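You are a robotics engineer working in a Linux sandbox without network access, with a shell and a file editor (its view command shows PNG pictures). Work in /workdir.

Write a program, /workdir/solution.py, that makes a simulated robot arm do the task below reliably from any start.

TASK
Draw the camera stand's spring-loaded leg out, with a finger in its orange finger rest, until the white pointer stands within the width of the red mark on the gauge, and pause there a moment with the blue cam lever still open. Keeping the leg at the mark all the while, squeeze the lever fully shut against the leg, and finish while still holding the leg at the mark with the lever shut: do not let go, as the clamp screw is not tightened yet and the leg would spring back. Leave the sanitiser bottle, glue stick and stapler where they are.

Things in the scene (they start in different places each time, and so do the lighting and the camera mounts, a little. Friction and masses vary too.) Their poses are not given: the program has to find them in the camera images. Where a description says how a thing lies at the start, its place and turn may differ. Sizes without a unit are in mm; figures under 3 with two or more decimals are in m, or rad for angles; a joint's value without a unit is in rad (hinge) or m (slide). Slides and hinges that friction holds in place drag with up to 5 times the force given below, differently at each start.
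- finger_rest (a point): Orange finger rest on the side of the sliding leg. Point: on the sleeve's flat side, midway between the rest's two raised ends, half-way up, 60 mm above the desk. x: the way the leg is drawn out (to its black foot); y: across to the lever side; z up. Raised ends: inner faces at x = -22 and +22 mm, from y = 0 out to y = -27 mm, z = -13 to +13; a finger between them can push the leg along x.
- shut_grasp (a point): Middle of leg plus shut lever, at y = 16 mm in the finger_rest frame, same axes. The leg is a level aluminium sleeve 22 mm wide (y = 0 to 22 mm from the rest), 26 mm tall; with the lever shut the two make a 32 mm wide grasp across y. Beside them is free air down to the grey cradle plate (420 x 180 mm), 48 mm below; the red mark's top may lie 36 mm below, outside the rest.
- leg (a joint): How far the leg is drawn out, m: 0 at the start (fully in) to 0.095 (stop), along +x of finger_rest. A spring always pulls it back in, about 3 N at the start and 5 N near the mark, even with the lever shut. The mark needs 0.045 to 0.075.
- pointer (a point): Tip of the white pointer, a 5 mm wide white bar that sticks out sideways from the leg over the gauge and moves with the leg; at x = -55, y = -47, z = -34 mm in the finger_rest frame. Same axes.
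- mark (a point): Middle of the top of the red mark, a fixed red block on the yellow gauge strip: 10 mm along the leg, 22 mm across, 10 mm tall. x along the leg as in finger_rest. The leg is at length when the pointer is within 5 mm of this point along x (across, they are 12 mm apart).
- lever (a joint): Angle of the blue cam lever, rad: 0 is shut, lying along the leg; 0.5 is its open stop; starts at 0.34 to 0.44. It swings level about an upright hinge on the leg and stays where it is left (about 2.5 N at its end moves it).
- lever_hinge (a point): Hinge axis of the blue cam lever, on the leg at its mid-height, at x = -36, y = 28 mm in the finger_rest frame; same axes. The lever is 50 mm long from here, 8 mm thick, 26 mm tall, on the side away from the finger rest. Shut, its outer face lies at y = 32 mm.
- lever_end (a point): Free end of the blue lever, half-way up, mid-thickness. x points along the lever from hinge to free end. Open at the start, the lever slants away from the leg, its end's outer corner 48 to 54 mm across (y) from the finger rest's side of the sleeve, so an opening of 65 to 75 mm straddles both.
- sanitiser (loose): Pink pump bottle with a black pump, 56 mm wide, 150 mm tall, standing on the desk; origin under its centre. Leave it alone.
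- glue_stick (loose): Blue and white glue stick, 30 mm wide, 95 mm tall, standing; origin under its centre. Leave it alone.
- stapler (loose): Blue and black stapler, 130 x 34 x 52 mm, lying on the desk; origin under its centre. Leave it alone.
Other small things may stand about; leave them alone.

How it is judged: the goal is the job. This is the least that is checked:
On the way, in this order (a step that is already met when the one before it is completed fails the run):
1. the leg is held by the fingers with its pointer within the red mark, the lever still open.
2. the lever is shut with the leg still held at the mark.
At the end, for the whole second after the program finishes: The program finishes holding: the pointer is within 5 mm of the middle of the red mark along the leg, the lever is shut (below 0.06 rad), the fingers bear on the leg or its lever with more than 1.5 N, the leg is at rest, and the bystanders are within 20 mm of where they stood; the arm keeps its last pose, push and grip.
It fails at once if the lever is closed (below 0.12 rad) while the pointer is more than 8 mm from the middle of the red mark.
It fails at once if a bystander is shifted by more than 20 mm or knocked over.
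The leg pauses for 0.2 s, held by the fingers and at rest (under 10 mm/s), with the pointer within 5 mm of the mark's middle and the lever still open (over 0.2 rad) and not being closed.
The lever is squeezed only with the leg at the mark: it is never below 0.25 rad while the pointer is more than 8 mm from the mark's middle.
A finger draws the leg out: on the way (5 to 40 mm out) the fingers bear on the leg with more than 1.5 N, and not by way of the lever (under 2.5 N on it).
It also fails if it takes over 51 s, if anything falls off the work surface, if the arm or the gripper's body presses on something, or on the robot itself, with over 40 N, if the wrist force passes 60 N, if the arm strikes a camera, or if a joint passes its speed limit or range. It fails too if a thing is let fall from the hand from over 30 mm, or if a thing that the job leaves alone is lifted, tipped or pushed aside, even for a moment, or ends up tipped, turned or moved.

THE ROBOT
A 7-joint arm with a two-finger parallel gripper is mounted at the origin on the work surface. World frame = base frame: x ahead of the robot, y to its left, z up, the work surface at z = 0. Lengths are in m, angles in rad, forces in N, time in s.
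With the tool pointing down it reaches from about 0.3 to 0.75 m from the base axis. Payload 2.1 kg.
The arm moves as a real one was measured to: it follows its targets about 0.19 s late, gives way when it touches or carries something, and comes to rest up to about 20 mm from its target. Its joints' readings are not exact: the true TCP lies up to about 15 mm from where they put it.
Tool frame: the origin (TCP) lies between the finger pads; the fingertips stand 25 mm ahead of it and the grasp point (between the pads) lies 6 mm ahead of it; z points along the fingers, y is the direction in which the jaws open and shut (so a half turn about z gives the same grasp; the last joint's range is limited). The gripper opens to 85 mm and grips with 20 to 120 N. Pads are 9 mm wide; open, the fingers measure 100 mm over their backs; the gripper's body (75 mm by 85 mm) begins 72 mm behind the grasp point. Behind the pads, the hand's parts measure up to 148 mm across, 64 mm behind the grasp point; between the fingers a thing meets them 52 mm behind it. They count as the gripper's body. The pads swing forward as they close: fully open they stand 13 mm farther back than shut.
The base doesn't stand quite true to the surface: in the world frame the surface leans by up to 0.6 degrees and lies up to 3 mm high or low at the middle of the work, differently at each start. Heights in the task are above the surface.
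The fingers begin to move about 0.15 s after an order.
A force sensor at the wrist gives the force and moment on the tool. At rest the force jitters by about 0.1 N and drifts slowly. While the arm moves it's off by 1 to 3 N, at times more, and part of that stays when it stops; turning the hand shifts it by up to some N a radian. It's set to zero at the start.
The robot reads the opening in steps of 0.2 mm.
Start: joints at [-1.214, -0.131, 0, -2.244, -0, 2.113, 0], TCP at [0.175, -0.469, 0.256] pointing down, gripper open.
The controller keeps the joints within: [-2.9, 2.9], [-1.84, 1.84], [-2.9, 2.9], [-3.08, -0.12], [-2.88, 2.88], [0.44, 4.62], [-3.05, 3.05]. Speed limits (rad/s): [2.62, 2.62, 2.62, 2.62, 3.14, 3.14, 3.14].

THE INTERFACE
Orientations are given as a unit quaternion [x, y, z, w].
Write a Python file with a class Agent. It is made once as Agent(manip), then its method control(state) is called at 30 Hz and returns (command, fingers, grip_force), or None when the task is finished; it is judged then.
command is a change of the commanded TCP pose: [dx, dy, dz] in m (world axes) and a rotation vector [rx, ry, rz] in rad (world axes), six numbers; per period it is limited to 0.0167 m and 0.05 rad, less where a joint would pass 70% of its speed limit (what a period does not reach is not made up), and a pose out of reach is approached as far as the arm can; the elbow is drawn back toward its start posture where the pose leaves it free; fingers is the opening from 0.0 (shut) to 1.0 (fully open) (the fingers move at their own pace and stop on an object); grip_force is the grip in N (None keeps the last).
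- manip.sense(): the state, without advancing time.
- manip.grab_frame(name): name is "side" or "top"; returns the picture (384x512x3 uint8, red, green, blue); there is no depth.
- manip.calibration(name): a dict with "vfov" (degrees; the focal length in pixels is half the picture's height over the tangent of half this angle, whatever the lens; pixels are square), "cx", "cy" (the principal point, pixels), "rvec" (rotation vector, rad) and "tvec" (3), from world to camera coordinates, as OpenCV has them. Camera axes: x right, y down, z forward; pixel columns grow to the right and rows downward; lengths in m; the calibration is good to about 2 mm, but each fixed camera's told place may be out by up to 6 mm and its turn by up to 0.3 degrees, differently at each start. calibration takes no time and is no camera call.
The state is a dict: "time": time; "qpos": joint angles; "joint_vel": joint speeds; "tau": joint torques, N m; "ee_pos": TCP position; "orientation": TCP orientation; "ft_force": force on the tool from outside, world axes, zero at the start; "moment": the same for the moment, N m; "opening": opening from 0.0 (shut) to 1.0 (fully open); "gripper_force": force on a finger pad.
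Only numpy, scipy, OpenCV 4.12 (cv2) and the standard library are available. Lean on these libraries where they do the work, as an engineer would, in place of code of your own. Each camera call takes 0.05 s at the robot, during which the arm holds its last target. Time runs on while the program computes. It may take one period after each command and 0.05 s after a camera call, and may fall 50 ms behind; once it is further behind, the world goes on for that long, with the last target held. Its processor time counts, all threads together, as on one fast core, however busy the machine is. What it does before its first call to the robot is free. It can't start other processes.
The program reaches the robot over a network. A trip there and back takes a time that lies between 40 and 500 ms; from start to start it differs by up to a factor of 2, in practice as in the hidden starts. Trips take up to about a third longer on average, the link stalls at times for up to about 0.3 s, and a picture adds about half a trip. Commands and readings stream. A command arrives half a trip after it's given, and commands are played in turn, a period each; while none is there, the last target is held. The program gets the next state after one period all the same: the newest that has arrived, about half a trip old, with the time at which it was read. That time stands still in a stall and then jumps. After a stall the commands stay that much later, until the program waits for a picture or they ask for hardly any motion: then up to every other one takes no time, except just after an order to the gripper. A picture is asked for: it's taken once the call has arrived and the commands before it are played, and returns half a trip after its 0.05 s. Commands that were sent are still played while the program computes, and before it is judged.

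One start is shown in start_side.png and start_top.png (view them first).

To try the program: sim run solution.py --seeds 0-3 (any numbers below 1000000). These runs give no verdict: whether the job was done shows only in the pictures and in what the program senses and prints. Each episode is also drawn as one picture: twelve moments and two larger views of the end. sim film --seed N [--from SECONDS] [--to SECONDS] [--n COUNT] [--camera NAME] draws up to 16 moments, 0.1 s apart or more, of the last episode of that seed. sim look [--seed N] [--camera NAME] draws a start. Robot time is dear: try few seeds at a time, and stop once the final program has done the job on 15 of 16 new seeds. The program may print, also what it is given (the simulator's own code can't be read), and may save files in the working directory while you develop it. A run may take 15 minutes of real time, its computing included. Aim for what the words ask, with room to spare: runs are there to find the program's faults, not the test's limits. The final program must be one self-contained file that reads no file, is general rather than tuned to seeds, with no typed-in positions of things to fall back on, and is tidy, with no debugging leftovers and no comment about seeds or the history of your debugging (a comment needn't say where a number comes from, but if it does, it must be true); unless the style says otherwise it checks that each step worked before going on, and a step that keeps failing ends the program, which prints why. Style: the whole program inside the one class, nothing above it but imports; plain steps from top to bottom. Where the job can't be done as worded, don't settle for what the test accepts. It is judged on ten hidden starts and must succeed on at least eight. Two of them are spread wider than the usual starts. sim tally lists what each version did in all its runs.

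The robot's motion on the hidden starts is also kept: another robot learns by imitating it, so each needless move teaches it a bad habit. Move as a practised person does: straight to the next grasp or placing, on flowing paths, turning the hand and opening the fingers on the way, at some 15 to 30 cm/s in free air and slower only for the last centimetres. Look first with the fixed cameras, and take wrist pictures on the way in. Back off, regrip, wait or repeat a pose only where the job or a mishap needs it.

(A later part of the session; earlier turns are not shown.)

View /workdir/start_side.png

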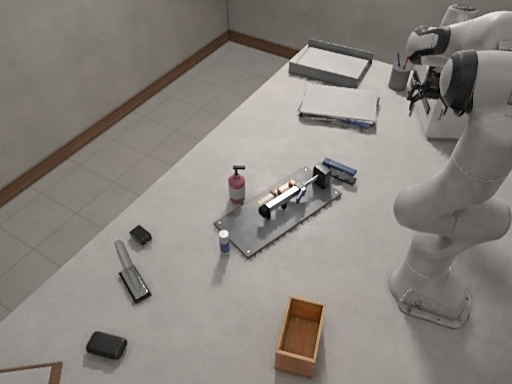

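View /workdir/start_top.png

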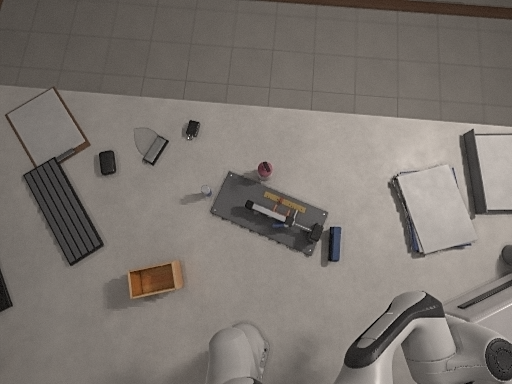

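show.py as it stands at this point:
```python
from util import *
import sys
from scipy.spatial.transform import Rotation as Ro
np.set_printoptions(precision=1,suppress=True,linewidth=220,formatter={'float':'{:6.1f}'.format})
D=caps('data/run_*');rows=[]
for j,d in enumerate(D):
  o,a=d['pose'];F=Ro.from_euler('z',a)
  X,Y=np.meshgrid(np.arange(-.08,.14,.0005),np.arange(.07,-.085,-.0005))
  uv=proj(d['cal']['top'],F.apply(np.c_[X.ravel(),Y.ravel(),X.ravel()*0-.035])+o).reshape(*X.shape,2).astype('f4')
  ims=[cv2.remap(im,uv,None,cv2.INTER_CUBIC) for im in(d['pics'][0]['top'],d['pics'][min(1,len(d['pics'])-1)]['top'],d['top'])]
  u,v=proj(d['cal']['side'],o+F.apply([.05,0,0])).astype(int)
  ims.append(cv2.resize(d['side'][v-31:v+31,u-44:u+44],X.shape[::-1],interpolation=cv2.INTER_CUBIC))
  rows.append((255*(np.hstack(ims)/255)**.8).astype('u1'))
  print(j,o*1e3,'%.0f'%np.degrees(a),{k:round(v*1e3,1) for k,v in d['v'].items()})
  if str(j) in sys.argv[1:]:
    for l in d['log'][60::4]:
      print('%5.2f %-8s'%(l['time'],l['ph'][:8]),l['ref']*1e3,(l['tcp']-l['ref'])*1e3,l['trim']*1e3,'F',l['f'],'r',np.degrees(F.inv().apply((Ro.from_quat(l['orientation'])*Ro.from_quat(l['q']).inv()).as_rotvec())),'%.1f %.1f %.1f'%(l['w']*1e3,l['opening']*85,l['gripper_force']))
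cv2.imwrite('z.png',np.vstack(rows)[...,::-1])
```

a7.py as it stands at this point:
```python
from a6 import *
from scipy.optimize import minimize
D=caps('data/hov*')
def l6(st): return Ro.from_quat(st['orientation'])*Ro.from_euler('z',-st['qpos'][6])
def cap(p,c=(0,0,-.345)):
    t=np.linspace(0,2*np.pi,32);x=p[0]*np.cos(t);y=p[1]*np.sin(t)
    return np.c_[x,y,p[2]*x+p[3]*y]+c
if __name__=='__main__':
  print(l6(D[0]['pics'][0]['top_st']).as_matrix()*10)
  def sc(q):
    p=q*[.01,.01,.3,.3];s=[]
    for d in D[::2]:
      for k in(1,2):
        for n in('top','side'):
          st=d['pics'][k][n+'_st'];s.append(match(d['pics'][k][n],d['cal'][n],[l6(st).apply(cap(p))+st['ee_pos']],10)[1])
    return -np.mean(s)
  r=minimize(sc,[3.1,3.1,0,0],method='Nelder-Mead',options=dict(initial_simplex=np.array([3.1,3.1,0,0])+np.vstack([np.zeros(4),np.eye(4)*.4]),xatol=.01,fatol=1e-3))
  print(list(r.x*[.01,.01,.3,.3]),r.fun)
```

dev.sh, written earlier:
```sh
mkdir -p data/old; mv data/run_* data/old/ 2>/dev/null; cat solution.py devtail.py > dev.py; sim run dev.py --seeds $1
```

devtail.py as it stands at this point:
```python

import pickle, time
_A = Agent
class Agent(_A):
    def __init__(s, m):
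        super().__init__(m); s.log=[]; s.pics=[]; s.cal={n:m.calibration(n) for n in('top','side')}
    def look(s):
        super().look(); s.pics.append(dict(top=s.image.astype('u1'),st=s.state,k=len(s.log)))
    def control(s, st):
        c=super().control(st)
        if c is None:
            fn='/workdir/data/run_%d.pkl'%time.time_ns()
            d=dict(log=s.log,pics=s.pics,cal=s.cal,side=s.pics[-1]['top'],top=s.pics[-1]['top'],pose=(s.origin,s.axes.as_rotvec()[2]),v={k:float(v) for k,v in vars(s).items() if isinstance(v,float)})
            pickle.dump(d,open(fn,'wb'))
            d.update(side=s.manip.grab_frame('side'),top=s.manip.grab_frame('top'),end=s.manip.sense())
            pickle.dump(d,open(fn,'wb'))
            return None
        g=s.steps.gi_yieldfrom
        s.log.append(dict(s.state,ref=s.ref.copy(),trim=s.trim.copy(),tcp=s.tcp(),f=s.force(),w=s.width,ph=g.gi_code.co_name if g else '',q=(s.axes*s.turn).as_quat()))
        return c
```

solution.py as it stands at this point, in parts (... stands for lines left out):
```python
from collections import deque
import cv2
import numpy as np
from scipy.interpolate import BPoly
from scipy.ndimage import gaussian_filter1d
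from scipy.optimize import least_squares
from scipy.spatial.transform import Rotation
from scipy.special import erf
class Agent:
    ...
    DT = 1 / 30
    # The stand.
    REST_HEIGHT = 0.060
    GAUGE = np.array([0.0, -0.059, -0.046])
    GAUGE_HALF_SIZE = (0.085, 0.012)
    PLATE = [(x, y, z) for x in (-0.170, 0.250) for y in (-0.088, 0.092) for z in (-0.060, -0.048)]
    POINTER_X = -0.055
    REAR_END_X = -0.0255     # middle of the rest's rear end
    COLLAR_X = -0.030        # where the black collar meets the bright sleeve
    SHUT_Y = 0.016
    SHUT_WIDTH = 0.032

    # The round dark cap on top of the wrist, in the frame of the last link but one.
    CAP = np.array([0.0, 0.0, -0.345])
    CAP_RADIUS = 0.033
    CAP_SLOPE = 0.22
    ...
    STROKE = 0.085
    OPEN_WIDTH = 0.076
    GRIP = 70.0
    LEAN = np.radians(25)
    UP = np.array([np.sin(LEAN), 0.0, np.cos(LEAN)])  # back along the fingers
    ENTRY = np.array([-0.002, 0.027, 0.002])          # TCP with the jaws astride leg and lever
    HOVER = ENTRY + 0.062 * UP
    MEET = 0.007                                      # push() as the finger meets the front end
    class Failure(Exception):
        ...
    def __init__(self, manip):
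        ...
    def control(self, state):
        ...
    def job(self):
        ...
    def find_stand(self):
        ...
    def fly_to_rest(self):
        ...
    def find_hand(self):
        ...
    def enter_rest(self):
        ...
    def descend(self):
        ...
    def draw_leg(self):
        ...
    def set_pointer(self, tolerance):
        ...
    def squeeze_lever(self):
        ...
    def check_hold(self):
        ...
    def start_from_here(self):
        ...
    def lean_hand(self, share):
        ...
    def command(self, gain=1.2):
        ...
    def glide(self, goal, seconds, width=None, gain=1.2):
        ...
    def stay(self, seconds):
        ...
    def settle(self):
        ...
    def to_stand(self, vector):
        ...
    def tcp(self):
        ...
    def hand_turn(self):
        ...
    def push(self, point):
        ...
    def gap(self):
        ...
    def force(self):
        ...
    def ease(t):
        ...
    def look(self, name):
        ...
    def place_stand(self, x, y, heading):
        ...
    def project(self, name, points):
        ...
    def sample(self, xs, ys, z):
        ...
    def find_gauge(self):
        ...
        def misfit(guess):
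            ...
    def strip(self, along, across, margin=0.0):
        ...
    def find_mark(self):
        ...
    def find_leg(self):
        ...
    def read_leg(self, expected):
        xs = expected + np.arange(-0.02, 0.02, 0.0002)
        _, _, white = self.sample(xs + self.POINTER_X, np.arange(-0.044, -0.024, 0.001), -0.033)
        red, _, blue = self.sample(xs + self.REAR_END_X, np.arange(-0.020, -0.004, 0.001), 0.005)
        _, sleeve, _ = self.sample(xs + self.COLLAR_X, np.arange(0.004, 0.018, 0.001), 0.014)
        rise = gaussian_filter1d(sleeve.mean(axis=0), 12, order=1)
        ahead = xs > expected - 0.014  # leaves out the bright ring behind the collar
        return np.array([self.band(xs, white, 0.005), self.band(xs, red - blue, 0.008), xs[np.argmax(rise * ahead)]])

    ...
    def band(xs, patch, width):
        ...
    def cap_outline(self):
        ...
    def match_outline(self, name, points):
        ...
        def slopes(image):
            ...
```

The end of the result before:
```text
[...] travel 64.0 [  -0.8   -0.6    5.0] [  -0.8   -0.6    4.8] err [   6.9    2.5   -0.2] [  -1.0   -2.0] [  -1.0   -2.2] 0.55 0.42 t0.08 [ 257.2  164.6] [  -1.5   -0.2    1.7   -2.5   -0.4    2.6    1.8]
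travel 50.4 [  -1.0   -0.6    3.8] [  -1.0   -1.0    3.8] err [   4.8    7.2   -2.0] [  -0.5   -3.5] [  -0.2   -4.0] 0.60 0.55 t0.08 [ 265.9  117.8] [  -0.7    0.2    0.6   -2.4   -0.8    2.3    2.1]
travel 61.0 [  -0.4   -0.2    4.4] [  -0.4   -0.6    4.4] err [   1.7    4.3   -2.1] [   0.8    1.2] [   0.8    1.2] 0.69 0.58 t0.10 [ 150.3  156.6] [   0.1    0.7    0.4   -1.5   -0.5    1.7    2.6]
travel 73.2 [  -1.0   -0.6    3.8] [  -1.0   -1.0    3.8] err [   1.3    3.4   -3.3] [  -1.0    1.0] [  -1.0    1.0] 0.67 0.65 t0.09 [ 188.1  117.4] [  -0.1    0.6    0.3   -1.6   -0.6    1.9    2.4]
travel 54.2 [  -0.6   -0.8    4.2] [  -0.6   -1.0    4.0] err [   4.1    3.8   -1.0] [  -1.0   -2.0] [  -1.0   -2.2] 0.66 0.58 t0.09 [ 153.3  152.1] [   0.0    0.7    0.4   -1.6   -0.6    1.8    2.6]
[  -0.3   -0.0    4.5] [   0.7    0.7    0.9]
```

```bash
cd /workdir; python3 - <<'E'
s=open('solution.py').read()
s=s.replace("COLLAR_X = -0.030        #","COLLAR_X = -0.0255       #")
s=s.replace("        ahead = xs > expected - 0.014  # leaves out the bright ring behind the collar\n","").replace("rise * ahead","rise")
open('solution.py','w').write(s)
E
cat > devtail.py <<'E'

import pickle, time
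_A = Agent
class Agent(_A):
    def __init__(s, m):
        super().__init__(m); s.log=[]; s.pics=[]
    def look(s,n):
        super().look(n); s.pics.append(dict(n=n,top=s.images[n].astype('u1'),st=s.state,k=len(s.log)))
    def read_leg(s,e):
        r=super().read_leg(e); print('t %.1f short'%s.state['time'],((s.travel-r)*1e3).round(1),'leg-expected %.1f'%((np.median(r)-e)*1e3)); return r
    def control(s, st):
        c=super().control(st)
        if c is None:
            print('hand',(s.hand_error*1e3).round(1),'F',s.force().round(1))
            fn='/workdir/data/run_%d.pkl'%time.time_ns()
            d=dict(log=s.log,pics=s.pics,cal=s.cameras,side=s.pics[-1]['top'],top=s.pics[-1]['top'],pose=(s.origin,s.axes.as_rotvec()[2]),v=dict(travel=float(s.travel)),hand=s.hand_error)
            pickle.dump(d,open(fn,'wb'))
            d.update(side=s.manip.grab_frame('side'),top=s.manip.grab_frame('top'),end=s.manip.sense())
            pickle.dump(d,open(fn,'wb'))
            return None
        g=s.steps.gi_yieldfrom
        s.log.append(dict(s.state,ref=s.goal.copy(),trim=s.trim.copy(),tcp=s.tcp(),f=s.force(),w=s.width,ph=g.gi_code.co_name if g else '',q=(s.axes*s.turn).as_quat()))
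        return c
E
sed -i "s/min(1,len/min(3,len/; s/\[60::4\]/[85::5]/" show.py
bash dev.sh 0-1; python3 show.py 0 1
```

View /workdir/z.png

```text
seed 0: ran (19.32 s, 0.08 s of it while the program computed)
  peaks (forces smoothed over 0.04 s; joint_speed as a share of its limit): {'wrist_N': 15.82, 'joint_speed': 0.49}
  printed:
    t 10.5 short [-4.9 -4.9 -4.3] leg-expected 4.2
    t 13.7 short [-0.  -0.6  0.4] leg-expected 3.4
    t 17.2 short [-1.4 -1.2 -0.6] leg-expected 4.0
    Holding: pointer +1.1 mm from the mark, jaws at 28.0 mm.
    hand [ 3.3 -3.4 -4.8] F [-5.4 -3.5 15. ]
seed 1: ran (20.74 s, 0.1 s of it while the program computed)
  peaks (forces smoothed over 0.04 s; joint_speed as a share of its limit): {'wrist_N': 22.44, 'joint_speed': 0.63}
  printed:
    t 10.6 short [-3.6 -2.8 -2.4] leg-expected 2.0
    t 14.4 short [-1.2 -1.  -0.8] leg-expected 2.4
    t 18.7 short [0.5 0.3 1.1] leg-expected 0.4
    Holding: pointer -0.6 mm from the mark, jaws at 27.5 mm.
    hand [ 9.1  1.1 -7.6] F [-5.3  3.9 21.8]
seed 0 drawn, picture: /workdir/pics/film_26_0.png
seed 1 drawn, picture: /workdir/pics/film_26_1.png
2 run
0 [ 593.0 -122.3   60.0] 64 {'travel': 69.0}
 3.17 fly_to_r [  24.2   27.0   58.2] [  -1.0   14.0   34.8] [   0.0    0.0    0.0] F [   0.1   -1.5   -1.8] r [   0.0   -1.1    1.9] 76.0 76.1 0.0
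 4.08 enter_re [  22.4   27.2   48.7] [   0.7   -0.1    1.7] [   0.0    0.0    0.0] F [  -0.2   -0.4    0.1] r [   0.0    0.0    0.0] 76.0 76.1 0.0
 4.25 enter_re [  18.4   27.2   41.8] [   4.4   -0.1    8.6] [   0.1    0.0    0.0] F [   0.2   -0.5    0.2] r [   0.3    0.4    0.1] 76.0 76.1 0.0
 4.42 enter_re [  14.7   27.1   36.2] [   7.6   -0.3   13.7] [   0.2    0.0    0.0] F [   0.0   -0.1   -0.1] r [   0.7    0.9    0.3] 76.0 76.1 0.0
 4.58 enter_re [  11.9   27.0   31.8] [   9.2   -2.4   16.4] [   0.4    0.1    0.0] F [   0.3   -0.5   -0.2] r [   0.6    1.1    0.2] 76.0 76.1 0.0
 4.75 enter_re [  10.2   27.0   28.2] [   8.3   -5.4   15.4] [   0.6    0.7    0.0] F [  -0.9   -0.8    0.9] r [   0.0    0.7   -0.3] 76.0 76.1 0.0
 4.92 enter_re [   9.3   27.0   26.2] [   5.8   -6.1   11.1] [   0.8    1.6    0.0] F [   0.3   -1.0    0.4] r [  -0.3    0.4   -0.6] 76.0 76.1 0.0
 5.08 enter_re [   8.4   27.0   24.3] [   4.2   -5.8    8.4] [   0.8    2.5    0.0] F [  -0.2   -0.8   -0.3] r [  -0.5    0.3   -0.8] 76.0 76.1 0.0
 5.25 enter_re [   6.7   27.0   20.7] [   5.1   -5.0    9.0] [   0.6    3.3    0.0] F [  -1.1   -1.0    0.5] r [  -0.5    0.3   -1.0] 76.0 76.1 0.0
 5.42 enter_re [   4.5   27.0   16.0] [   7.1   -4.1   11.1] [   0.3    3.9    0.0] F [  -0.0   -0.5    0.1] r [  -0.6    0.3   -1.1] 76.0 76.1 0.0
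 5.55 enter_re [   2.0   27.0   10.7] [   9.2   -3.6   14.7] [  -0.1    4.4    0.0] F [   0.2   -0.8    1.0] r [  -0.7    0.4   -1.3] 76.0 76.1 0.0
 5.76 enter_re [  -0.6   27.0    5.0] [   9.6   -2.7   16.3] [  -0.5    4.7    0.0] F [  -0.2   -1.1    0.5] r [  -0.8    0.4   -1.4] 76.0 76.1 0.0
 5.90 enter_re [  -2.0   27.0    2.0] [   8.4   -1.9   15.9] [  -0.8    4.8    0.0] F [  -0.7   -1.2    0.8] r [  -0.9    0.4   -1.4] 76.0 76.1 0.0
 6.05 enter_re [  -2.0   27.0    2.0] [   5.3   -1.0   12.2] [  -0.8    4.8    0.0] F [   0.1   -0.6    0.5] r [  -0.9    0.4   -1.4] 76.0 76.1 0.0
 6.26 draw_leg [  -0.8   27.0    2.0] [  -0.1    0.1    6.9] [  -0.6    4.8    0.0] F [  -0.8   -0.3    0.3] r [  -0.9    0.4   -1.4] 76.0 76.1 0.0
 6.42 draw_leg [   3.8   27.0    2.0] [  -6.3    0.6    4.3] [  -0.1    4.8    0.0] F [  -0.1   -0.4   -0.1] r [  -0.9    0.4   -1.4] 76.0 76.1 0.0
 6.58 draw_leg [  11.2   27.0    2.0] [ -13.4    0.7    4.1] [   0.4    4.8   -0.1] F [  -0.1   -0.7    0.4] r [  -0.9    0.4   -1.4] 76.0 76.1 0.0
 6.76 draw_leg [  20.4   27.0    2.0] [ -20.4    1.6    3.9] [   0.7    4.8   -0.6] F [  -0.3   -0.6    0.5] r [  -0.9    0.4   -1.4] 76.0 76.1 0.0
 6.91 draw_leg [  30.9   27.0    2.0] [ -28.2    2.4    4.0] [   1.1    4.6   -1.0] F [  -1.6   -2.0   -0.0] r [  -0.9    0.5   -1.2] 76.0 76.1 1.0
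 7.09 draw_leg [  41.8   27.0    2.0] [ -36.1    2.5    4.3] [   1.5    4.4   -1.6] F [  -3.6   -2.1    0.3] r [  -1.0    0.5   -1.1] 76.0 76.1 1.8
 7.22 draw_leg [  52.5   27.0    2.0] [ -41.8    2.4    4.2] [   1.8    4.2   -2.1] F [  -4.0   -1.9    0.6] r [  -1.1    0.4   -1.1] 76.0 76.1 2.0
 7.41 draw_leg [  62.0   27.0    2.0] [ -39.5    2.3    3.8] [   2.2    4.1   -2.6] F [  -4.2    0.2    2.5] r [  -1.3   -0.1   -0.7] 76.0 76.1 2.4
 7.58 draw_leg [  69.8   27.0    2.0] [ -35.1    2.2    3.8] [   2.5    3.9   -3.1] F [  -4.2   -1.4    1.7] r [  -1.3   -0.3   -0.3] 76.0 76.1 2.6
 7.76 draw_leg [  75.0   27.0    2.0] [ -29.5    2.2    4.0] [   3.0    3.8   -3.5] F [  -4.5    0.1    3.5] r [  -1.2   -0.3   -0.1] 76.0 76.1 2.8
 7.90 draw_leg [  76.9   27.0    2.0] [ -23.7    2.2    4.2] [   3.4    3.6   -4.1] F [  -4.2    0.4    3.9] r [  -1.0   -0.3   -0.0] 76.0 76.1 2.9
 8.09 draw_leg [  76.9   27.0    2.0] [ -15.0    2.1    4.3] [   3.8    3.6   -4.1] F [  -4.6    0.7    4.3] r [  -1.0   -0.2    0.0] 76.0 76.1 3.1
 8.26 draw_leg [  76.9   27.0    2.0] [  -9.9    2.1    4.4] [   4.2    3.6   -4.1] F [  -5.2    0.3    4.6] r [  -1.0   -0.1    0.0] 76.0 76.1 3.2
 8.41 draw_leg [  76.9   27.0    2.0] [  -7.9    2.1    4.4] [   4.9    3.6   -4.1] F [  -5.4    1.3    5.0] r [  -1.0   -0.1   -0.1] 76.0 76.1 3.2
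 8.58 draw_leg [  76.9   27.0    2.0] [  -7.5    2.2    4.4] [   6.4    3.6   -4.1] F [  -4.9    1.1    4.5] r [  -1.0   -0.0   -0.2] 76.0 76.1 3.1
 8.70 draw_leg [  76.9   27.0    2.0] [  -7.4    2.2    4.4] [   8.3    3.6   -4.1] F [  -5.3    1.0    4.8] r [  -1.0   -0.0   -0.3] 76.0 76.1 3.2
 8.93 draw_leg [  76.9   27.0    2.0] [  -6.8    2.2    4.4] [  10.1    3.6   -4.1] F [  -5.5    1.2    5.0] r [  -1.1    0.0   -0.5] 76.0 76.1 3.2
 9.07 draw_leg [  76.9   27.0    2.0] [  -5.5    2.2    4.4] [  11.8    3.6   -4.1] F [  -5.9    1.1    4.8] r [  -1.1   -0.0   -0.5] 76.0 76.1 3.3
 9.26 draw_leg [  76.9   27.0    2.0] [  -3.4    2.2    4.4] [  13.0    3.6   -4.1] F [  -5.5    1.1    4.9] r [  -1.2   -0.0   -0.6] 76.0 76.1 3.3
 9.43 draw_leg [  76.9   27.0    2.0] [  -1.6    2.2    4.4] [  13.9    3.6   -4.1] F [  -5.3    1.1    5.0] r [  -1.2    0.0   -0.6] 76.0 76.1 3.3
 9.59 draw_leg [  76.9   27.0    2.0] [  -0.0    2.3    4.4] [  14.5    3.6   -4.1] F [  -5.4    0.6    5.0] r [  -1.2    0.0   -0.6] 76.0 76.1 3.3
 9.75 draw_leg [  76.9   27.0    2.0] [   1.1    2.3    4.4] [  14.7    3.6   -4.1] F [  -6.0    0.9    4.7] r [  -1.2    0.0   -0.7] 76.0 76.1 3.3
 9.92 draw_leg [  76.9   27.0    2.0] [   1.9    2.3    4.4] [  14.8    3.6   -4.1] F [  -5.5    1.1    5.0] r [  -1.2    0.1   -0.7] 76.0 76.1 3.4
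10.49 draw_leg [  77.5   27.0    2.0] [   2.2    2.3    4.4] [  14.8    3.6   -4.2] F [  -5.7    1.0    4.9] r [  -1.3    0.1   -1.0] 76.0 76.1 3.3
10.63 draw_leg [  75.3   27.0    2.0] [   4.5    2.3    4.4] [  14.6    3.4   -4.8] F [  -5.5    0.9    5.1] r [  -1.3    0.1   -1.0] 76.0 76.1 3.3
10.83 draw_leg [  73.0   27.0    2.0] [   6.8    2.3    4.4] [  14.5    3.3   -5.4] F [  -5.7    1.1    5.1] r [  -1.3    0.1   -1.0] 76.0 76.1 3.4
10.97 draw_leg [  72.9   27.0    2.0] [   6.8    2.3    4.4] [  14.5    3.2   -5.5] F [  -4.6    1.1    5.1] r [  -1.3    0.1   -1.0] 76.0 76.1 3.0
11.15 draw_leg [  72.9   27.0    2.0] [   6.2    2.2    4.3] [  14.5    3.2   -5.5] F [  -4.8    2.5    5.2] r [  -1.3    0.1   -1.1] 76.0 76.1 3.1
11.31 draw_leg [  72.9   27.0    2.0] [   6.0    2.2    4.3] [  14.6    3.2   -5.5] F [  -4.9    2.7    5.3] r [  -1.3    0.1   -1.3] 76.0 76.1 3.1
11.50 draw_leg [  72.9   27.0    2.0] [   5.9    2.3    4.3] [  14.3    3.2   -5.5] F [  -4.7    2.6    5.0] r [  -1.3    0.1   -1.3] 76.0 76.1 3.1
11.65 draw_leg [  72.9   27.0    2.0] [   5.8    2.3    4.3] [  13.5    3.2   -5.5] F [  -4.5    2.4    5.5] r [  -1.4    0.2   -1.3] 76.0 76.1 3.1
11.82 draw_leg [  72.9   27.0    2.0] [   5.7    2.3    4.3] [  12.8    3.2   -5.5] F [  -4.6    2.2    5.5] r [  -1.4    0.2   -1.4] 76.0 76.1 3.1
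11.97 draw_leg [  72.9   27.0    2.0] [   5.5    2.3    4.3] [  12.1    3.2   -5.5] F [  -4.7    2.1    5.1] r [  -1.4    0.2   -1.4] 76.0 76.1 3.1
12.17 draw_leg [  72.9   27.0    2.0] [   5.2    2.2    4.3] [  11.4    3.2   -5.5] F [  -4.6    2.7    5.2] r [  -1.4    0.2   -1.5] 76.0 76.1 3.1
12.33 draw_leg [  72.9   27.0    2.0] [   5.0    2.2    4.3] [  10.8    3.2   -5.5] F [  -4.2    3.2    5.7] r [  -1.4    0.2   -1.6] 76.0 76.1 3.1
12.49 draw_leg [  72.9   27.0    2.0] [   4.7    2.2    4.3] [  10.2    3.2   -5.5] F [  -4.1    3.6    5.8] r [  -1.4    0.2   -1.7] 76.0 76.1 3.2
12.65 draw_leg [  72.9   27.0    2.0] [   4.6    2.2    4.3] [   9.7    3.2   -5.5] F [  -4.2    3.6    5.9] r [  -1.4    0.2   -1.7] 76.0 76.1 3.2
12.80 draw_leg [  72.9   27.0    2.0] [   4.3    2.2    4.2] [   9.2    3.2   -5.5] F [  -4.0    3.9    5.9] r [  -1.4    0.2   -1.8] 76.0 76.1 3.2
12.98 draw_leg [  72.9   27.0    2.0] [   4.0    2.1    4.3] [   8.8    3.2   -5.5] F [  -4.4    3.8    6.1] r [  -1.4    0.3   -1.8] 76.0 76.1 3.2
13.15 draw_leg [  72.9   27.0    2.0] [   3.7    2.2    4.3] [   8.4    3.2   -5.5] F [  -4.3    3.6    5.9] r [  -1.4    0.3   -1.9] 76.0 76.1 3.2
13.33 draw_leg [  72.9   27.0    2.0] [   3.3    2.2    4.2] [   8.1    3.2   -5.5] F [  -4.5    4.3    6.1] r [  -1.4    0.3   -1.9] 76.0 76.1 3.2
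13.85 squeeze_ [  73.6   26.8    2.0] [   1.9    2.3    4.3] [   8.0    3.1   -5.9] F [  -4.4    4.6    6.6] r [  -1.4    0.4   -1.9] 75.0 76.1 3.3
14.00 squeeze_ [  73.6   26.0    2.0] [   1.8    3.1    4.2] [   7.9    3.0   -6.5] F [  -4.3    4.5    6.6] r [  -1.4    0.4   -1.9] 71.2 76.1 3.3
14.18 squeeze_ [  73.6   24.7    2.0] [   1.8    4.4    4.3] [   7.9    2.9   -7.0] F [  -4.1    3.9    7.1] r [  -1.4    0.4   -1.9] 65.3 75.9 3.4
14.36 squeeze_ [  73.6   23.2    2.0] [   0.5    4.8    4.9] [   8.1    2.8   -7.6] F [  -4.3    2.1    7.8] r [  -1.5    0.5   -2.0] 58.0 73.1 3.7
14.49 squeeze_ [  73.6   21.5    2.0] [  -0.7    4.6    6.0] [   8.6    2.8   -8.4] F [  -3.7    0.3    6.4] r [  -1.6    0.5   -2.0] 50.0 69.3 3.6
14.69 squeeze_ [  73.6   19.8    2.0] [  -1.9    3.2    7.7] [   9.6    2.8   -9.5] F [  -3.8   -1.6    4.7] r [  -1.7    0.5   -1.9] 42.0 62.7 3.3
14.84 squeeze_ [  73.6   18.3    2.0] [  -1.9    1.5    9.0] [  10.7    2.9  -11.0] F [  -4.1   -4.1    7.5] r [  -1.9    0.4   -1.8] 34.7 55.4 4.1
15.02 squeeze_ [  73.6   17.0    2.0] [  -1.5   -1.3   10.4] [  12.0    3.1  -12.6] F [  -6.1    0.0   11.6] r [  -2.2    0.3   -1.7] 28.8 47.4 17.0
15.18 squeeze_ [  73.6   16.2    2.0] [  -1.4   -4.0   11.4] [  13.3    3.8  -14.5] F [  -4.4   -4.8    9.3] r [  -2.5    0.2   -2.0] 25.0 39.7 21.5
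15.35 squeeze_ [  73.6   16.0    2.0] [  -0.6   -7.2   12.1] [  14.6    4.7  -16.1] F [  -5.3   -5.6   10.6] r [  -2.8    0.1   -2.0] 0.0 32.7 19.0
15.53 check_ho [  73.6   16.0    2.0] [   0.4   -8.7   12.6] [  15.8    4.7  -16.1] F [  -5.4   -3.3   12.5] r [  -2.9    0.0   -2.1] 0.0 28.4 60.9
15.68 check_ho [  73.6   16.0    2.0] [   0.7   -8.8   12.7] [  16.8    4.7  -16.1] F [  -5.3   -4.0   14.6] r [  -2.9   -0.0   -2.1] 0.0 28.0 67.3
15.83 check_ho [  73.6   16.0    2.0] [   0.8   -8.8   12.7] [  17.8    4.7  -16.1] F [  -5.1   -3.5   14.8] r [  -2.9   -0.0   -2.1] 0.0 28.0 67.2
15.98 check_ho [  73.6   16.0    2.0] [   1.3   -8.8   12.7] [  18.8    4.7  -16.1] F [  -5.0   -3.5   14.6] r [  -2.9   -0.0   -2.1] 0.0 28.0 67.2
16.18 check_ho [  73.6   16.0    2.0] [   2.5   -8.8   12.7] [  19.6    4.7  -16.1] F [  -5.4   -3.5   14.8] r [  -2.9   -0.0   -2.1] 0.0 28.0 67.1
16.35 check_ho [  73.6   16.0    2.0] [   3.6   -8.8   12.7] [  20.1    4.7  -16.1] F [  -5.5   -3.4   15.1] r [  -2.9   -0.0   -2.1] 0.0 28.0 67.1
16.51 check_ho [  73.6   16.0    2.0] [   4.5   -8.8   12.7] [  20.5    4.7  -16.1] F [  -5.0   -3.4   14.9] r [  -2.9   -0.0   -2.1] 0.0 28.0 67.0
16.68 check_ho [  73.6   16.0    2.0] [   5.3   -8.8   12.7] [  20.7    4.7  -16.1] F [  -5.2   -3.0   14.7] r [  -2.8   -0.0   -2.1] 0.0 28.0 67.0
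1 [ 519.1   31.2   60.0] 114 {'travel': 53.8}
 3.18 fly_to_r [  24.6   27.0   59.1] [  -0.6   44.7   49.8] [   0.0    0.0    0.0] F [   1.3   -0.5    0.4] r [   1.9    2.8    0.5] 76.0 76.1 0.0
 3.34 fly_to_r [  24.2   27.0   58.2] [   4.3   26.9   27.6] [   0.0    0.0    0.0] F [   1.7    0.4   -0.7] r [   2.5    3.8    0.6] 76.0 76.1 0.0
 4.26 enter_re [  32.2   34.7   47.6] [   2.2    0.6    2.6] [   0.0    0.0    0.0] F [  -0.3    0.1   -0.1] r [   0.1    0.0   -0.1] 76.0 76.1 0.0
 4.42 enter_re [  24.7   31.8   41.8] [   9.7    3.4    8.4] [   0.0    0.0    0.0] F [  -0.3    0.0    0.1] r [   0.3    0.1   -0.3] 76.0 76.1 0.0
 4.58 enter_re [  17.1   28.6   37.3] [  17.8    6.4   12.6] [  -0.0    0.0    0.0] F [  -0.5   -0.3    0.3] r [   0.5   -0.0   -0.7] 76.0 76.1 0.0
 4.75 enter_re [  12.7   27.0   33.6] [  21.7    5.6   13.3] [  -0.4    0.0    0.0] F [   0.2   -0.5    0.6] r [   0.4   -0.5   -0.6] 76.0 76.1 0.0
 4.92 enter_re [  12.3   27.0   32.7] [  14.8    3.1    8.6] [  -0.8    0.2    0.0] F [   0.0    0.4   -0.8] r [   0.0   -0.7   -0.3] 76.0 76.1 0.0
 5.08 enter_re [  11.4   27.0   30.8] [   7.7    1.4    6.4] [  -1.1    0.3    0.0] F [   0.4    0.3   -0.1] r [  -0.1   -0.7   -0.1] 76.0 76.1 0.0
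 5.25 enter_re [   9.3   27.0   26.3] [   4.8    1.0    8.0] [  -1.2    0.3    0.0] F [   0.1   -0.1   -0.9] r [  -0.1   -0.5   -0.1] 76.0 76.1 0.0
 5.41 enter_re [   7.2   27.0   21.7] [   6.1    0.8   11.4] [  -1.4    0.3    0.0] F [  -0.4    0.3   -0.1] r [  -0.0   -0.4   -0.1] 76.0 76.1 0.0
 5.58 enter_re [   5.1   27.0   17.1] [   8.2    0.1   13.7] [  -1.6    0.3    0.0] F [  -0.3   -0.5    0.2] r [  -0.1   -0.4   -0.0] 76.0 76.1 0.0
 5.75 enter_re [   2.7   27.0   12.0] [   8.7    0.0   14.5] [  -2.0    0.3    0.0] F [   0.6   -0.5   -0.1] r [  -0.1   -0.5   -0.0] 76.0 76.1 0.0
 5.92 enter_re [  -0.0   27.0    6.2] [   8.7    0.3   15.7] [  -2.4    0.3    0.0] F [   0.5    0.4   -0.6] r [  -0.1   -0.4   -0.0] 76.0 76.1 0.0
 6.08 enter_re [  -2.0   27.0    2.0] [   8.5    0.5   15.6] [  -2.6    0.3    0.0] F [  -0.9   -0.6    0.5] r [  -0.1   -0.4   -0.0] 76.0 76.1 0.0
 6.23 enter_re [  -2.0   27.0    2.0] [   6.1    0.4   11.1] [  -2.8    0.3    0.0] F [   0.7    0.1    0.1] r [  -0.1   -0.5   -0.0] 76.0 76.1 0.0
 6.42 draw_leg [  -0.5   27.0    2.0] [   1.2    0.5    4.9] [  -3.0    0.3    0.0] F [   0.1   -0.8    0.3] r [  -0.1   -0.4   -0.1] 76.0 76.1 0.0
 6.59 draw_leg [   3.7   27.0    2.0] [  -5.7    0.9    1.5] [  -2.9    0.3    0.0] F [  -0.3   -0.1   -0.4] r [   0.1   -0.3   -0.1] 76.0 76.1 0.0
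 6.75 draw_leg [  10.0   27.0    2.0] [ -12.9    0.6    1.1] [  -2.7    0.3    0.0] F [  -0.2   -0.3    0.1] r [   0.1   -0.2   -0.1] 76.0 76.1 0.0
 6.92 draw_leg [  17.8   27.0    2.0] [ -20.3   -0.0    0.8] [  -2.5    0.3    0.0] F [   0.0   -0.0   -0.1] r [   0.0   -0.3   -0.2] 76.0 76.1 0.0
 7.08 draw_leg [  26.3   27.0    2.0] [ -25.8   -1.2    0.6] [  -2.4    0.3    0.0] F [  -0.6    0.1    0.7] r [  -0.1   -0.4   -0.1] 76.0 76.1 0.0
 7.22 draw_leg [  35.2   27.0    2.0] [ -28.5   -3.4    0.2] [  -2.3    0.5    0.0] F [  -3.7    3.1    0.8] r [  -0.3   -0.5    0.2] 76.0 76.1 2.0
 7.41 draw_leg [  43.6   27.0    2.0] [ -35.7   -3.4    0.4] [  -2.3    0.9    0.0] F [  -4.8    3.2    1.1] r [  -0.3    0.1    0.2] 76.0 76.1 1.8
 7.58 draw_leg [  51.1   27.0    2.0] [ -37.6   -3.6    0.4] [  -2.3    1.3    0.0] F [  -4.4    3.8    1.9] r [  -0.3    0.4    0.6] 76.0 76.1 2.2
 7.75 draw_leg [  57.0   27.0    2.0] [ -35.6   -3.7    0.5] [  -2.3    1.7    0.0] F [  -5.6    3.9    2.7] r [  -0.2    0.5    1.1] 76.0 76.1 2.2
 7.92 draw_leg [  60.7   27.0    2.0] [ -30.9   -3.7    0.6] [  -2.2    2.2    0.0] F [  -4.9    4.0    1.9] r [  -0.2    0.5    1.2] 76.0 76.1 2.3
 8.07 draw_leg [  61.7   27.0    2.0] [ -25.3   -3.7    0.7] [  -2.0    2.5    0.0] F [  -3.2    3.0    1.3] r [  -0.2    0.5    1.2] 76.0 76.1 2.3
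 8.26 draw_leg [  61.7   27.0    2.0] [ -18.9   -3.7    0.7] [  -1.3    2.5    0.0] F [  -4.7    2.7    0.9] r [  -0.2    0.6    1.3] 76.0 76.1 2.3
 8.43 draw_leg [  61.7   27.0    2.0] [ -15.5   -3.7    0.7] [  -0.0    2.5    0.0] F [  -4.8    2.1    0.7] r [  -0.3    0.6    1.3] 76.0 76.1 2.2
 8.58 draw_leg [  61.7   27.0    2.0] [ -14.4   -3.7    0.7] [   2.0    2.5    0.0] F [  -4.6    1.9    0.4] r [  -0.3    0.6    1.3] 76.0 76.1 2.1
 8.75 draw_leg [  61.7   27.0    2.0] [ -13.9   -3.7    0.7] [   4.7    2.5    0.0] F [  -4.9    1.7    0.5] r [  -0.3    0.6    1.3] 76.0 76.1 2.1
 8.93 draw_leg [  61.7   27.0    2.0] [ -12.8   -3.7    0.7] [   7.4    2.5    0.0] F [  -4.6    2.3    0.3] r [  -0.3    0.6    1.3] 76.0 76.1 2.1
 9.03 draw_leg [  61.7   27.0    2.0] [ -11.6   -3.7    0.7] [   9.9    2.5    0.0] F [  -5.4    1.8    0.0] r [  -0.3    0.6    1.3] 76.0 76.1 2.2
 9.26 draw_leg [  61.7   27.0    2.0] [  -8.1   -3.7    0.8] [  11.8    2.5    0.0] F [  -4.9    1.5    0.8] r [  -0.3    0.6    1.3] 76.0 76.1 2.3
 9.42 draw_leg [  61.7   27.0    2.0] [  -5.6   -3.7    0.8] [  13.2    2.5    0.0] F [  -4.7    1.9    0.4] r [  -0.3    0.7    1.3] 76.0 76.1 2.3
 9.58 draw_leg [  61.7   27.0    2.0] [  -3.3   -3.7    0.8] [  14.1    2.5    0.0] F [  -4.6    1.7    1.2] r [  -0.3    0.7    1.3] 76.0 76.1 2.3
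 9.71 draw_leg [  61.7   27.0    2.0] [  -1.9   -3.7    0.8] [  14.7    2.5    0.0] F [  -5.0    1.5    1.1] r [  -0.3    0.7    1.3] 76.0 76.1 2.3
 9.91 draw_leg [  61.7   27.0    2.0] [  -0.4   -3.7    0.8] [  14.9    2.5    0.0] F [  -5.1    2.2    0.6] r [  -0.3    0.7    1.3] 76.0 76.1 2.3
10.05 draw_leg [  61.7   27.0    2.0] [   0.3   -3.7    0.8] [  15.0    2.5    0.0] F [  -5.1    1.7    1.0] r [  -0.3    0.7    1.3] 76.0 76.1 2.3
10.25 draw_leg [  61.7   27.0    2.0] [   0.9   -3.7    0.8] [  14.9    2.5    0.0] F [  -5.5    1.8    0.7] r [  -0.3    0.7    1.3] 76.0 76.1 2.3
10.79 draw_leg [  61.4   27.0    2.0] [   1.5   -3.7    0.8] [  14.8    3.0    0.0] F [  -5.4    1.7    0.9] r [  -0.3    0.7    1.3] 76.0 76.1 2.3
10.96 draw_leg [  59.8   27.0    2.0] [   3.1   -3.7    0.8] [  14.6    3.4    0.0] F [  -5.3    1.4    0.9] r [  -0.3    0.7    1.3] 76.0 76.1 2.4
11.12 draw_leg [  59.6   27.0    2.0] [   3.5   -3.6    0.8] [  14.6    3.6    0.0] F [  -5.2    1.2    0.5] r [  -0.3    0.7    1.3] 76.0 76.1 2.2
11.28 draw_leg [  59.6   27.0    2.0] [   3.5   -3.6    0.9] [  14.5    3.6    0.0] F [  -4.7    1.0    0.3] r [  -0.3    0.7    1.3] 76.0 76.1 1.9
11.45 draw_leg [  59.6   27.0    2.0] [   3.4   -3.6    0.9] [  14.5    3.6    0.0] F [  -4.6    0.7    0.1] r [  -0.3    0.7    1.3] 76.0 76.1 1.8
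11.62 draw_leg [  59.6   27.0    2.0] [   3.4   -3.6    0.9] [  14.3    3.6    0.0] F [  -4.5    0.9   -0.0] r [  -0.3    0.7    1.3] 76.0 76.1 1.8
11.77 draw_leg [  59.6   27.0    2.0] [   3.4   -3.6    0.9] [  13.7    3.6    0.0] F [  -4.7    0.7    0.1] r [  -0.3    0.7    1.3] 76.0 76.1 1.8
11.93 draw_leg [  59.6   27.0    2.0] [   3.4   -3.6    0.9] [  13.1    3.6    0.0] F [  -4.7    0.8    0.1] r [  -0.3    0.7    1.2] 76.0 76.1 1.8
12.12 draw_leg [  59.6   27.0    2.0] [   3.3   -3.5    0.9] [  12.5    3.6    0.0] F [  -4.7    0.6   -0.2] r [  -0.3    0.7    1.2] 76.0 76.1 1.8
12.28 draw_leg [  59.6   27.0    2.0] [   3.2   -3.5    0.9] [  12.0    3.6    0.0] F [  -4.7    0.3   -0.4] r [  -0.3    0.7    1.2] 76.0 76.1 1.7
12.45 draw_leg [  59.6   27.0    2.0] [   3.2   -3.5    0.9] [  11.4    3.6    0.0] F [  -4.8    0.3   -0.4] r [  -0.3    0.7    1.2] 76.0 76.1 1.7
12.60 draw_leg [  59.6   27.0    2.0] [   3.1   -3.5    1.0] [  10.9    3.6    0.0] F [  -4.6    0.2   -0.5] r [  -0.3    0.7    1.2] 76.0 76.1 1.6
12.78 draw_leg [  59.6   27.0    2.0] [   3.0   -3.4    1.0] [  10.4    3.6    0.0] F [  -4.4   -0.0   -0.8] r [  -0.3    0.7    1.2] 76.0 76.1 1.6
12.92 draw_leg [  59.6   27.0    2.0] [   3.0   -3.4    1.0] [   9.9    3.6    0.0] F [  -4.4   -0.1   -0.8] r [  -0.3    0.7    1.2] 76.0 76.1 1.6
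13.12 draw_leg [  59.6   27.0    2.0] [   2.8   -3.4    1.0] [   9.4    3.6    0.0] F [  -4.4   -0.4   -1.1] r [  -0.3    0.7    1.2] 76.0 76.1 1.5
13.29 draw_leg [  59.6   27.0    2.0] [   2.6   -3.4    1.1] [   9.0    3.6    0.0] F [  -4.3   -0.4   -1.2] r [  -0.3    0.8    1.2] 76.0 76.1 1.5
13.43 draw_leg [  59.6   27.0    2.0] [   2.5   -3.4    1.1] [   8.5    3.6    0.0] F [  -4.6   -0.7   -1.6] r [  -0.3    0.8    1.1] 76.0 76.1 1.5
13.59 draw_leg [  59.6   27.0    2.0] [   2.4   -3.3    1.1] [   8.2    3.6    0.0] F [  -4.6   -0.6   -1.3] r [  -0.3    0.8    1.1] 76.0 76.1 1.4
13.79 draw_leg [  59.6   27.0    2.0] [   2.1   -3.3    1.2] [   7.8    3.6    0.0] F [  -4.3   -0.9   -1.8] r [  -0.3    0.8    1.1] 76.0 76.1 1.4
13.96 draw_leg [  59.6   27.0    2.0] [   1.9   -3.3    1.3] [   7.5    3.6    0.0] F [  -4.0   -0.6   -1.7] r [  -0.3    0.8    1.1] 76.0 76.1 1.4
14.46 squeeze_ [  60.3   26.9    2.0] [   0.5   -3.1    1.4] [   7.3    3.8    0.0] F [  -3.9   -1.0   -1.9] r [  -0.4    0.8    1.0] 75.4 76.1 1.5
14.62 squeeze_ [  60.3   26.2    2.0] [   0.5   -2.3    1.4] [   7.2    4.1    0.0] F [  -4.1   -1.1   -1.9] r [  -0.4    0.8    1.0] 72.1 76.1 1.4
14.82 squeeze_ [  60.3   25.0    2.0] [   0.5   -1.2    1.4] [   7.2    4.4    0.0] F [  -4.3   -1.2   -1.5] r [  -0.4    0.8    1.0] 66.6 75.9 1.5
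14.98 squeeze_ [  60.3   23.5    2.0] [   0.3   -0.0    1.7] [   7.2    4.7   -0.0] F [  -4.3   -2.8   -0.3] r [  -0.4    0.8    1.0] 59.5 74.5 1.6
15.16 squeeze_ [  60.3   21.8    2.0] [   0.3   -0.3    3.0] [   7.4    5.0   -0.2] F [  -4.4   -3.2    0.3] r [  -0.6    0.8    1.0] 51.6 69.8 1.8
15.31 squeeze_ [  60.3   20.1    2.0] [   0.7   -1.1    4.3] [   7.7    5.5   -0.6] F [  -4.1   -3.9    0.3] r [  -0.9    0.8    1.1] 43.6 64.4 2.2
15.48 squeeze_ [  60.3   18.6    2.0] [  -0.2   -1.2    5.7] [   8.0    6.1   -1.3] F [  -4.7   -1.4    4.7] r [  -1.1    0.8    0.9] 36.1 56.8 12.7
15.65 squeeze_ [  60.3   17.2    2.0] [  -2.1   -1.9    7.3] [   8.9    6.7   -2.3] F [  -4.2   -2.2    2.6] r [  -1.6    0.7    0.3] 29.8 48.9 12.0
15.79 squeeze_ [  60.3   16.3    2.0] [  -2.0   -3.3    8.5] [  10.1    7.4   -3.7] F [  -3.7   -5.1    1.5] r [  -1.8    0.7    0.3] 25.6 41.8 11.9
15.99 squeeze_ [  60.3   16.0    2.0] [  -1.5   -5.2    9.3] [  11.3    8.4   -5.2] F [  -4.3    2.9   12.6] r [  -2.0    0.7    0.3] 24.0 34.1 20.7
16.16 squeeze_ [  60.3   16.0    2.0] [  -4.2   -4.2    9.7] [  12.8    8.4   -5.2] F [  -4.1   -1.6    9.4] r [  -1.9    0.7   -0.1] 0.0 28.9 47.5
16.32 check_ho [  60.3   16.0    2.0] [  -4.4   -4.6    9.8] [  14.5    8.4   -5.2] F [  -3.9   -1.1   13.4] r [  -2.0    0.7   -0.1] 0.0 27.5 67.6
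16.45 check_ho [  60.3   16.0    2.0] [  -4.7   -4.6    9.8] [  16.4    8.4   -5.2] F [  -4.1   -0.4   14.1] r [  -2.0    0.8   -0.2] 0.0 27.5 67.6
16.66 check_ho [  60.3   16.0    2.0] [  -4.9   -4.6    9.7] [  18.2    8.4   -5.2] F [  -3.9    0.4   15.1] r [  -2.0    0.8   -0.2] 0.0 27.5 67.5
16.77 check_ho [  60.3   16.0    2.0] [  -4.8   -4.6    9.8] [  20.1    8.4   -5.2] F [  -4.3    0.9   15.5] r [  -2.0    0.8   -0.2] 0.0 27.5 67.5
16.99 check_ho [  60.3   16.0    2.0] [  -4.7   -4.7    9.7] [  22.0    8.4   -5.2] F [  -4.9    2.5   18.9] r [  -2.0    0.9   -0.2] 0.0 27.5 67.7
17.16 check_ho [  60.3   16.0    2.0] [  -3.7   -4.7    9.7] [  23.7    8.4   -5.2] F [  -4.6    3.5   21.8] r [  -1.9    0.9   -0.2] 0.0 27.5 67.6
17.31 check_ho [  60.3   16.0    2.0] [  -2.4   -4.7    9.7] [  25.2    8.4   -5.2] F [  -5.2    3.5   21.0] r [  -1.8    0.8   -0.2] 0.0 27.5 67.4
17.48 check_ho [  60.3   16.0    2.0] [  -0.6   -4.7    9.7] [  26.4    8.4   -5.2] F [  -5.2    3.3   21.2] r [  -1.8    0.8   -0.2] 0.0 27.5 67.3
17.65 check_ho [  60.3   16.0    2.0] [   1.1   -4.7    9.8] [  27.3    8.4   -5.2] F [  -5.2    4.1   21.3] r [  -1.8    0.8   -0.2] 0.0 27.5 67.4
17.82 check_ho [  60.3   16.0    2.0] [   2.6   -4.7    9.7] [  27.8    8.4   -5.2] F [  -4.8    3.5   21.6] r [  -1.8    0.8   -0.2] 0.0 27.5 67.4
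17.98 check_ho [  60.3   16.0    2.0] [   3.6   -4.7    9.8] [  28.0    8.4   -5.2] F [  -5.0    3.8   21.7] r [  -1.8    0.8   -0.2] 0.0 27.5 67.5
18.15 check_ho [  60.3   16.0    2.0] [   4.3   -4.7    9.8] [  28.1    8.4   -5.2] F [  -5.2    3.7   21.5] r [  -1.8    0.8   -0.2] 0.0 27.5 67.5
```

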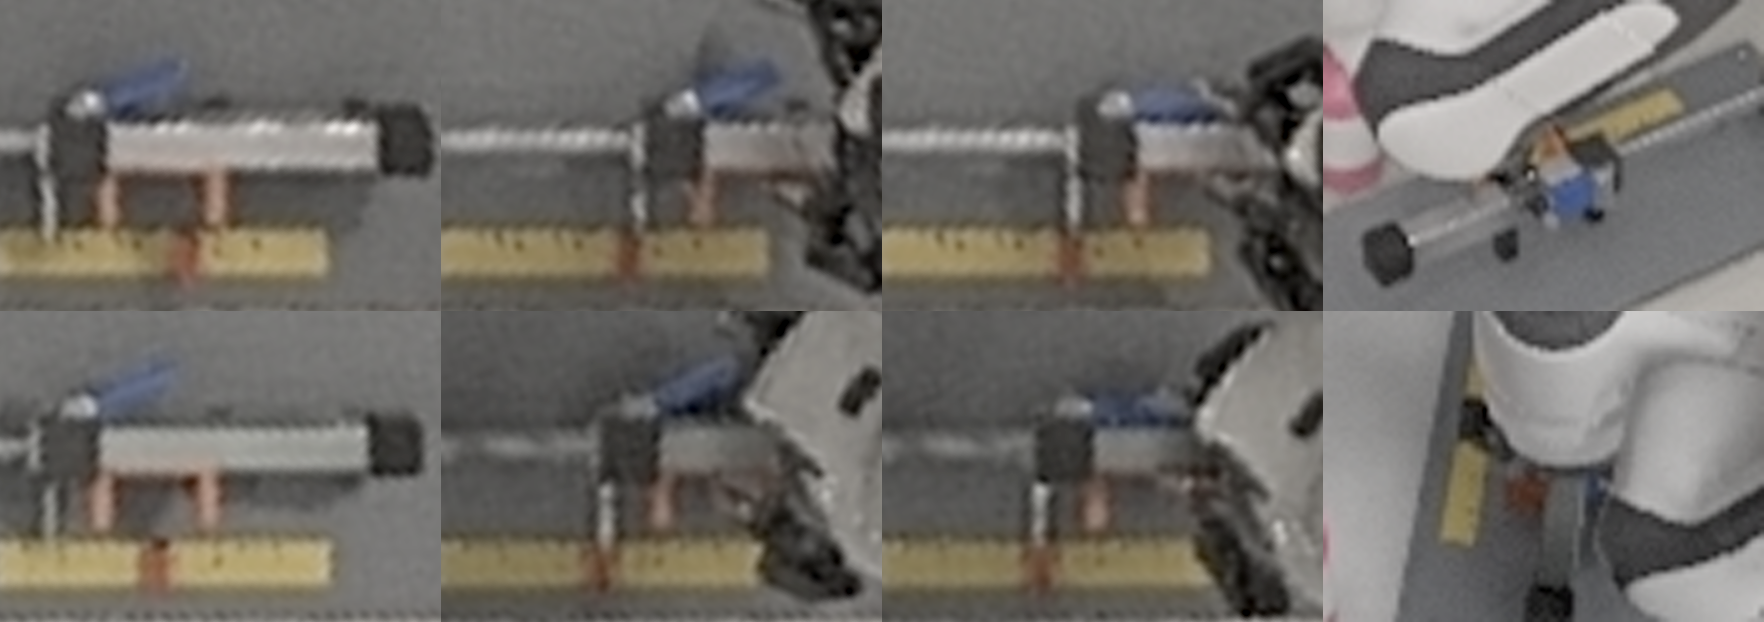

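```bash
cd /workdir; cat > a9.py <<'E'
from a7 import *
P=[.0332,.0331,.22,.0]
for d in caps('data/probe*'):
  o,a=d['pose'];F=Ro.from_euler('z',a);cal=d['cal']
  plate=[F.apply([(x,y,z) for x in(-.170,.250) for y in(-.088,.092) for z in(-.048,-.06)])+o]
  ps,ms=match(d['pics'][0]['side'],cal['side'],plate);pt,mt=match(d['pics'][0]['top'],cal['top'],plate)
  print('plate',ps,pt,'%.2f %.2f'%(ms,mt))
  for k,p in enumerate(d['pics'][1:4]):
    A=[];b=[];st=p['st']
    for n in('top','side'):
      c=l6(st).apply(cap(P))+st['ee_pos']
      sh,m=match(p[n],cal[n],[c],12);print('%.2f'%m,end=' ')
      A.append(jac(cal[n],c.mean(0)));b.append(sh-(ps if n=='side' else pt))
    A=np.vstack(A);b=np.hstack(b);e=np.linalg.lstsq(A,b,rcond=None)[0];print('cap',F.inv().apply(e),'%.1f'%np.linalg.norm(A@e-b),end=' ')
    R=Ro.from_quat(st['orientation']);J=jac(cal['side'],st['ee_pos']+R.apply([0,0,-.06]));kk=np.linalg.norm(J[0])
    for n in('side','top'):
      J=jac(cal[n],st['ee_pos']+R.apply([0,0,-.06]));kk=np.linalg.norm(J[0]);pp=ps if n=='side' else pt
      s0=J@e+pp;dp=np.linalg.pinv(J)@s0*1e-3
      sh,m=match(p[n],cal[n],[R.apply(g)+st['ee_pos']+dp for g in grip()],4)
      print(n,'%.2f'%m,'diff in stand frame',F.inv().apply(np.linalg.pinv(J)@sh),end=' ')
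    print()
from solution import Agent
for d in caps('data/run_*'):
  a=Agent.__new__(Agent);a.cameras=d['cal'];a.origin=d['pose'][0];a.axes=Ro.from_euler('z',d['pose'][1]);a.hand_error=np.zeros(3)
  for p in d['pics'][1:3]:
    a.images={p['n']:p['top'].astype('f4')};a.state=p['st'];print(p['n'],a.match_outline(p['n'],a.cap_outline()),a.match_outline(p['n'],a.PLATE),a.tcp()*1e3,a.state['joint_vel']*100)
E
python3 a9.py
```

```text
plate [   2.2    2.0] [   0.5    0.0] 0.66 0.72
0.94 0.83 cap [   3.6   -4.1   -7.0] 0.1 side 0.32 diff in stand frame [   0.0    0.0    0.0] top 0.04 diff in stand frame [  11.8   -0.1    0.5] 
0.93 0.88 cap [   4.3   -4.2   -6.6] 0.5 side 0.19 diff in stand frame [   8.1  -11.2    5.7] top 0.35 diff in stand frame [   9.6    5.1   -0.8] 
0.94 0.88 cap [   4.8   -4.1   -7.0] 0.7 side 0.21 diff in stand frame [   2.0    1.8   -2.9] top 0.36 diff in stand frame [   4.0    5.4   -1.0] 
plate [   0.8   -3.2] [   0.5   -0.5] 0.59 0.77
0.94 0.90 cap [   8.8    1.0   -9.2] 0.3 side 0.42 diff in stand frame [   5.2    1.3   -5.2] top -0.00 diff in stand frame [   4.7    9.5   -2.1] 
0.93 0.91 cap [  10.5    0.5   -6.3] 0.0 side 0.22 diff in stand frame [   7.2    3.0   -7.1] top 0.30 diff in stand frame [  10.0    3.4   -1.0] 
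0.94 0.90 cap [  10.9    0.9   -5.3] 0.2 side 0.18 diff in stand frame [   0.8    3.0   -0.9] top 0.31 diff in stand frame [   5.5    3.8   -0.6] 
side (array([   0.8,    3.2]), 0.8402302265167236) (array([   2.0,    1.8]), 0.6023895740509033) [  17.6   32.2   53.8] [  15.5    0.1  -15.8    3.6   -0.1    0.9   -0.1]
top (array([  -0.5,   -1.2]), 0.9029049873352051) (array([   0.8,   -0.5]), 0.32096433639526367) [  20.0   30.6   55.2] [  -0.0   -0.2   -0.2    0.0   -0.2    0.1   -0.1]
side (array([   1.0,    1.8]), 0.8777554035186768) (array([   0.8,   -3.5]), 0.5257876515388489) [  23.1   35.2   58.0] [   0.2    0.1    2.1    1.0    8.6    0.4   -2.7]
top (array([  -2.5,    2.2]), 0.8917814493179321) (array([   0.2,   -0.5]), 0.4549678564071655) [  25.3   34.1   57.8] [  -0.1   -0.4    0.0   -0.2    0.1    0.1   -0.1]
```

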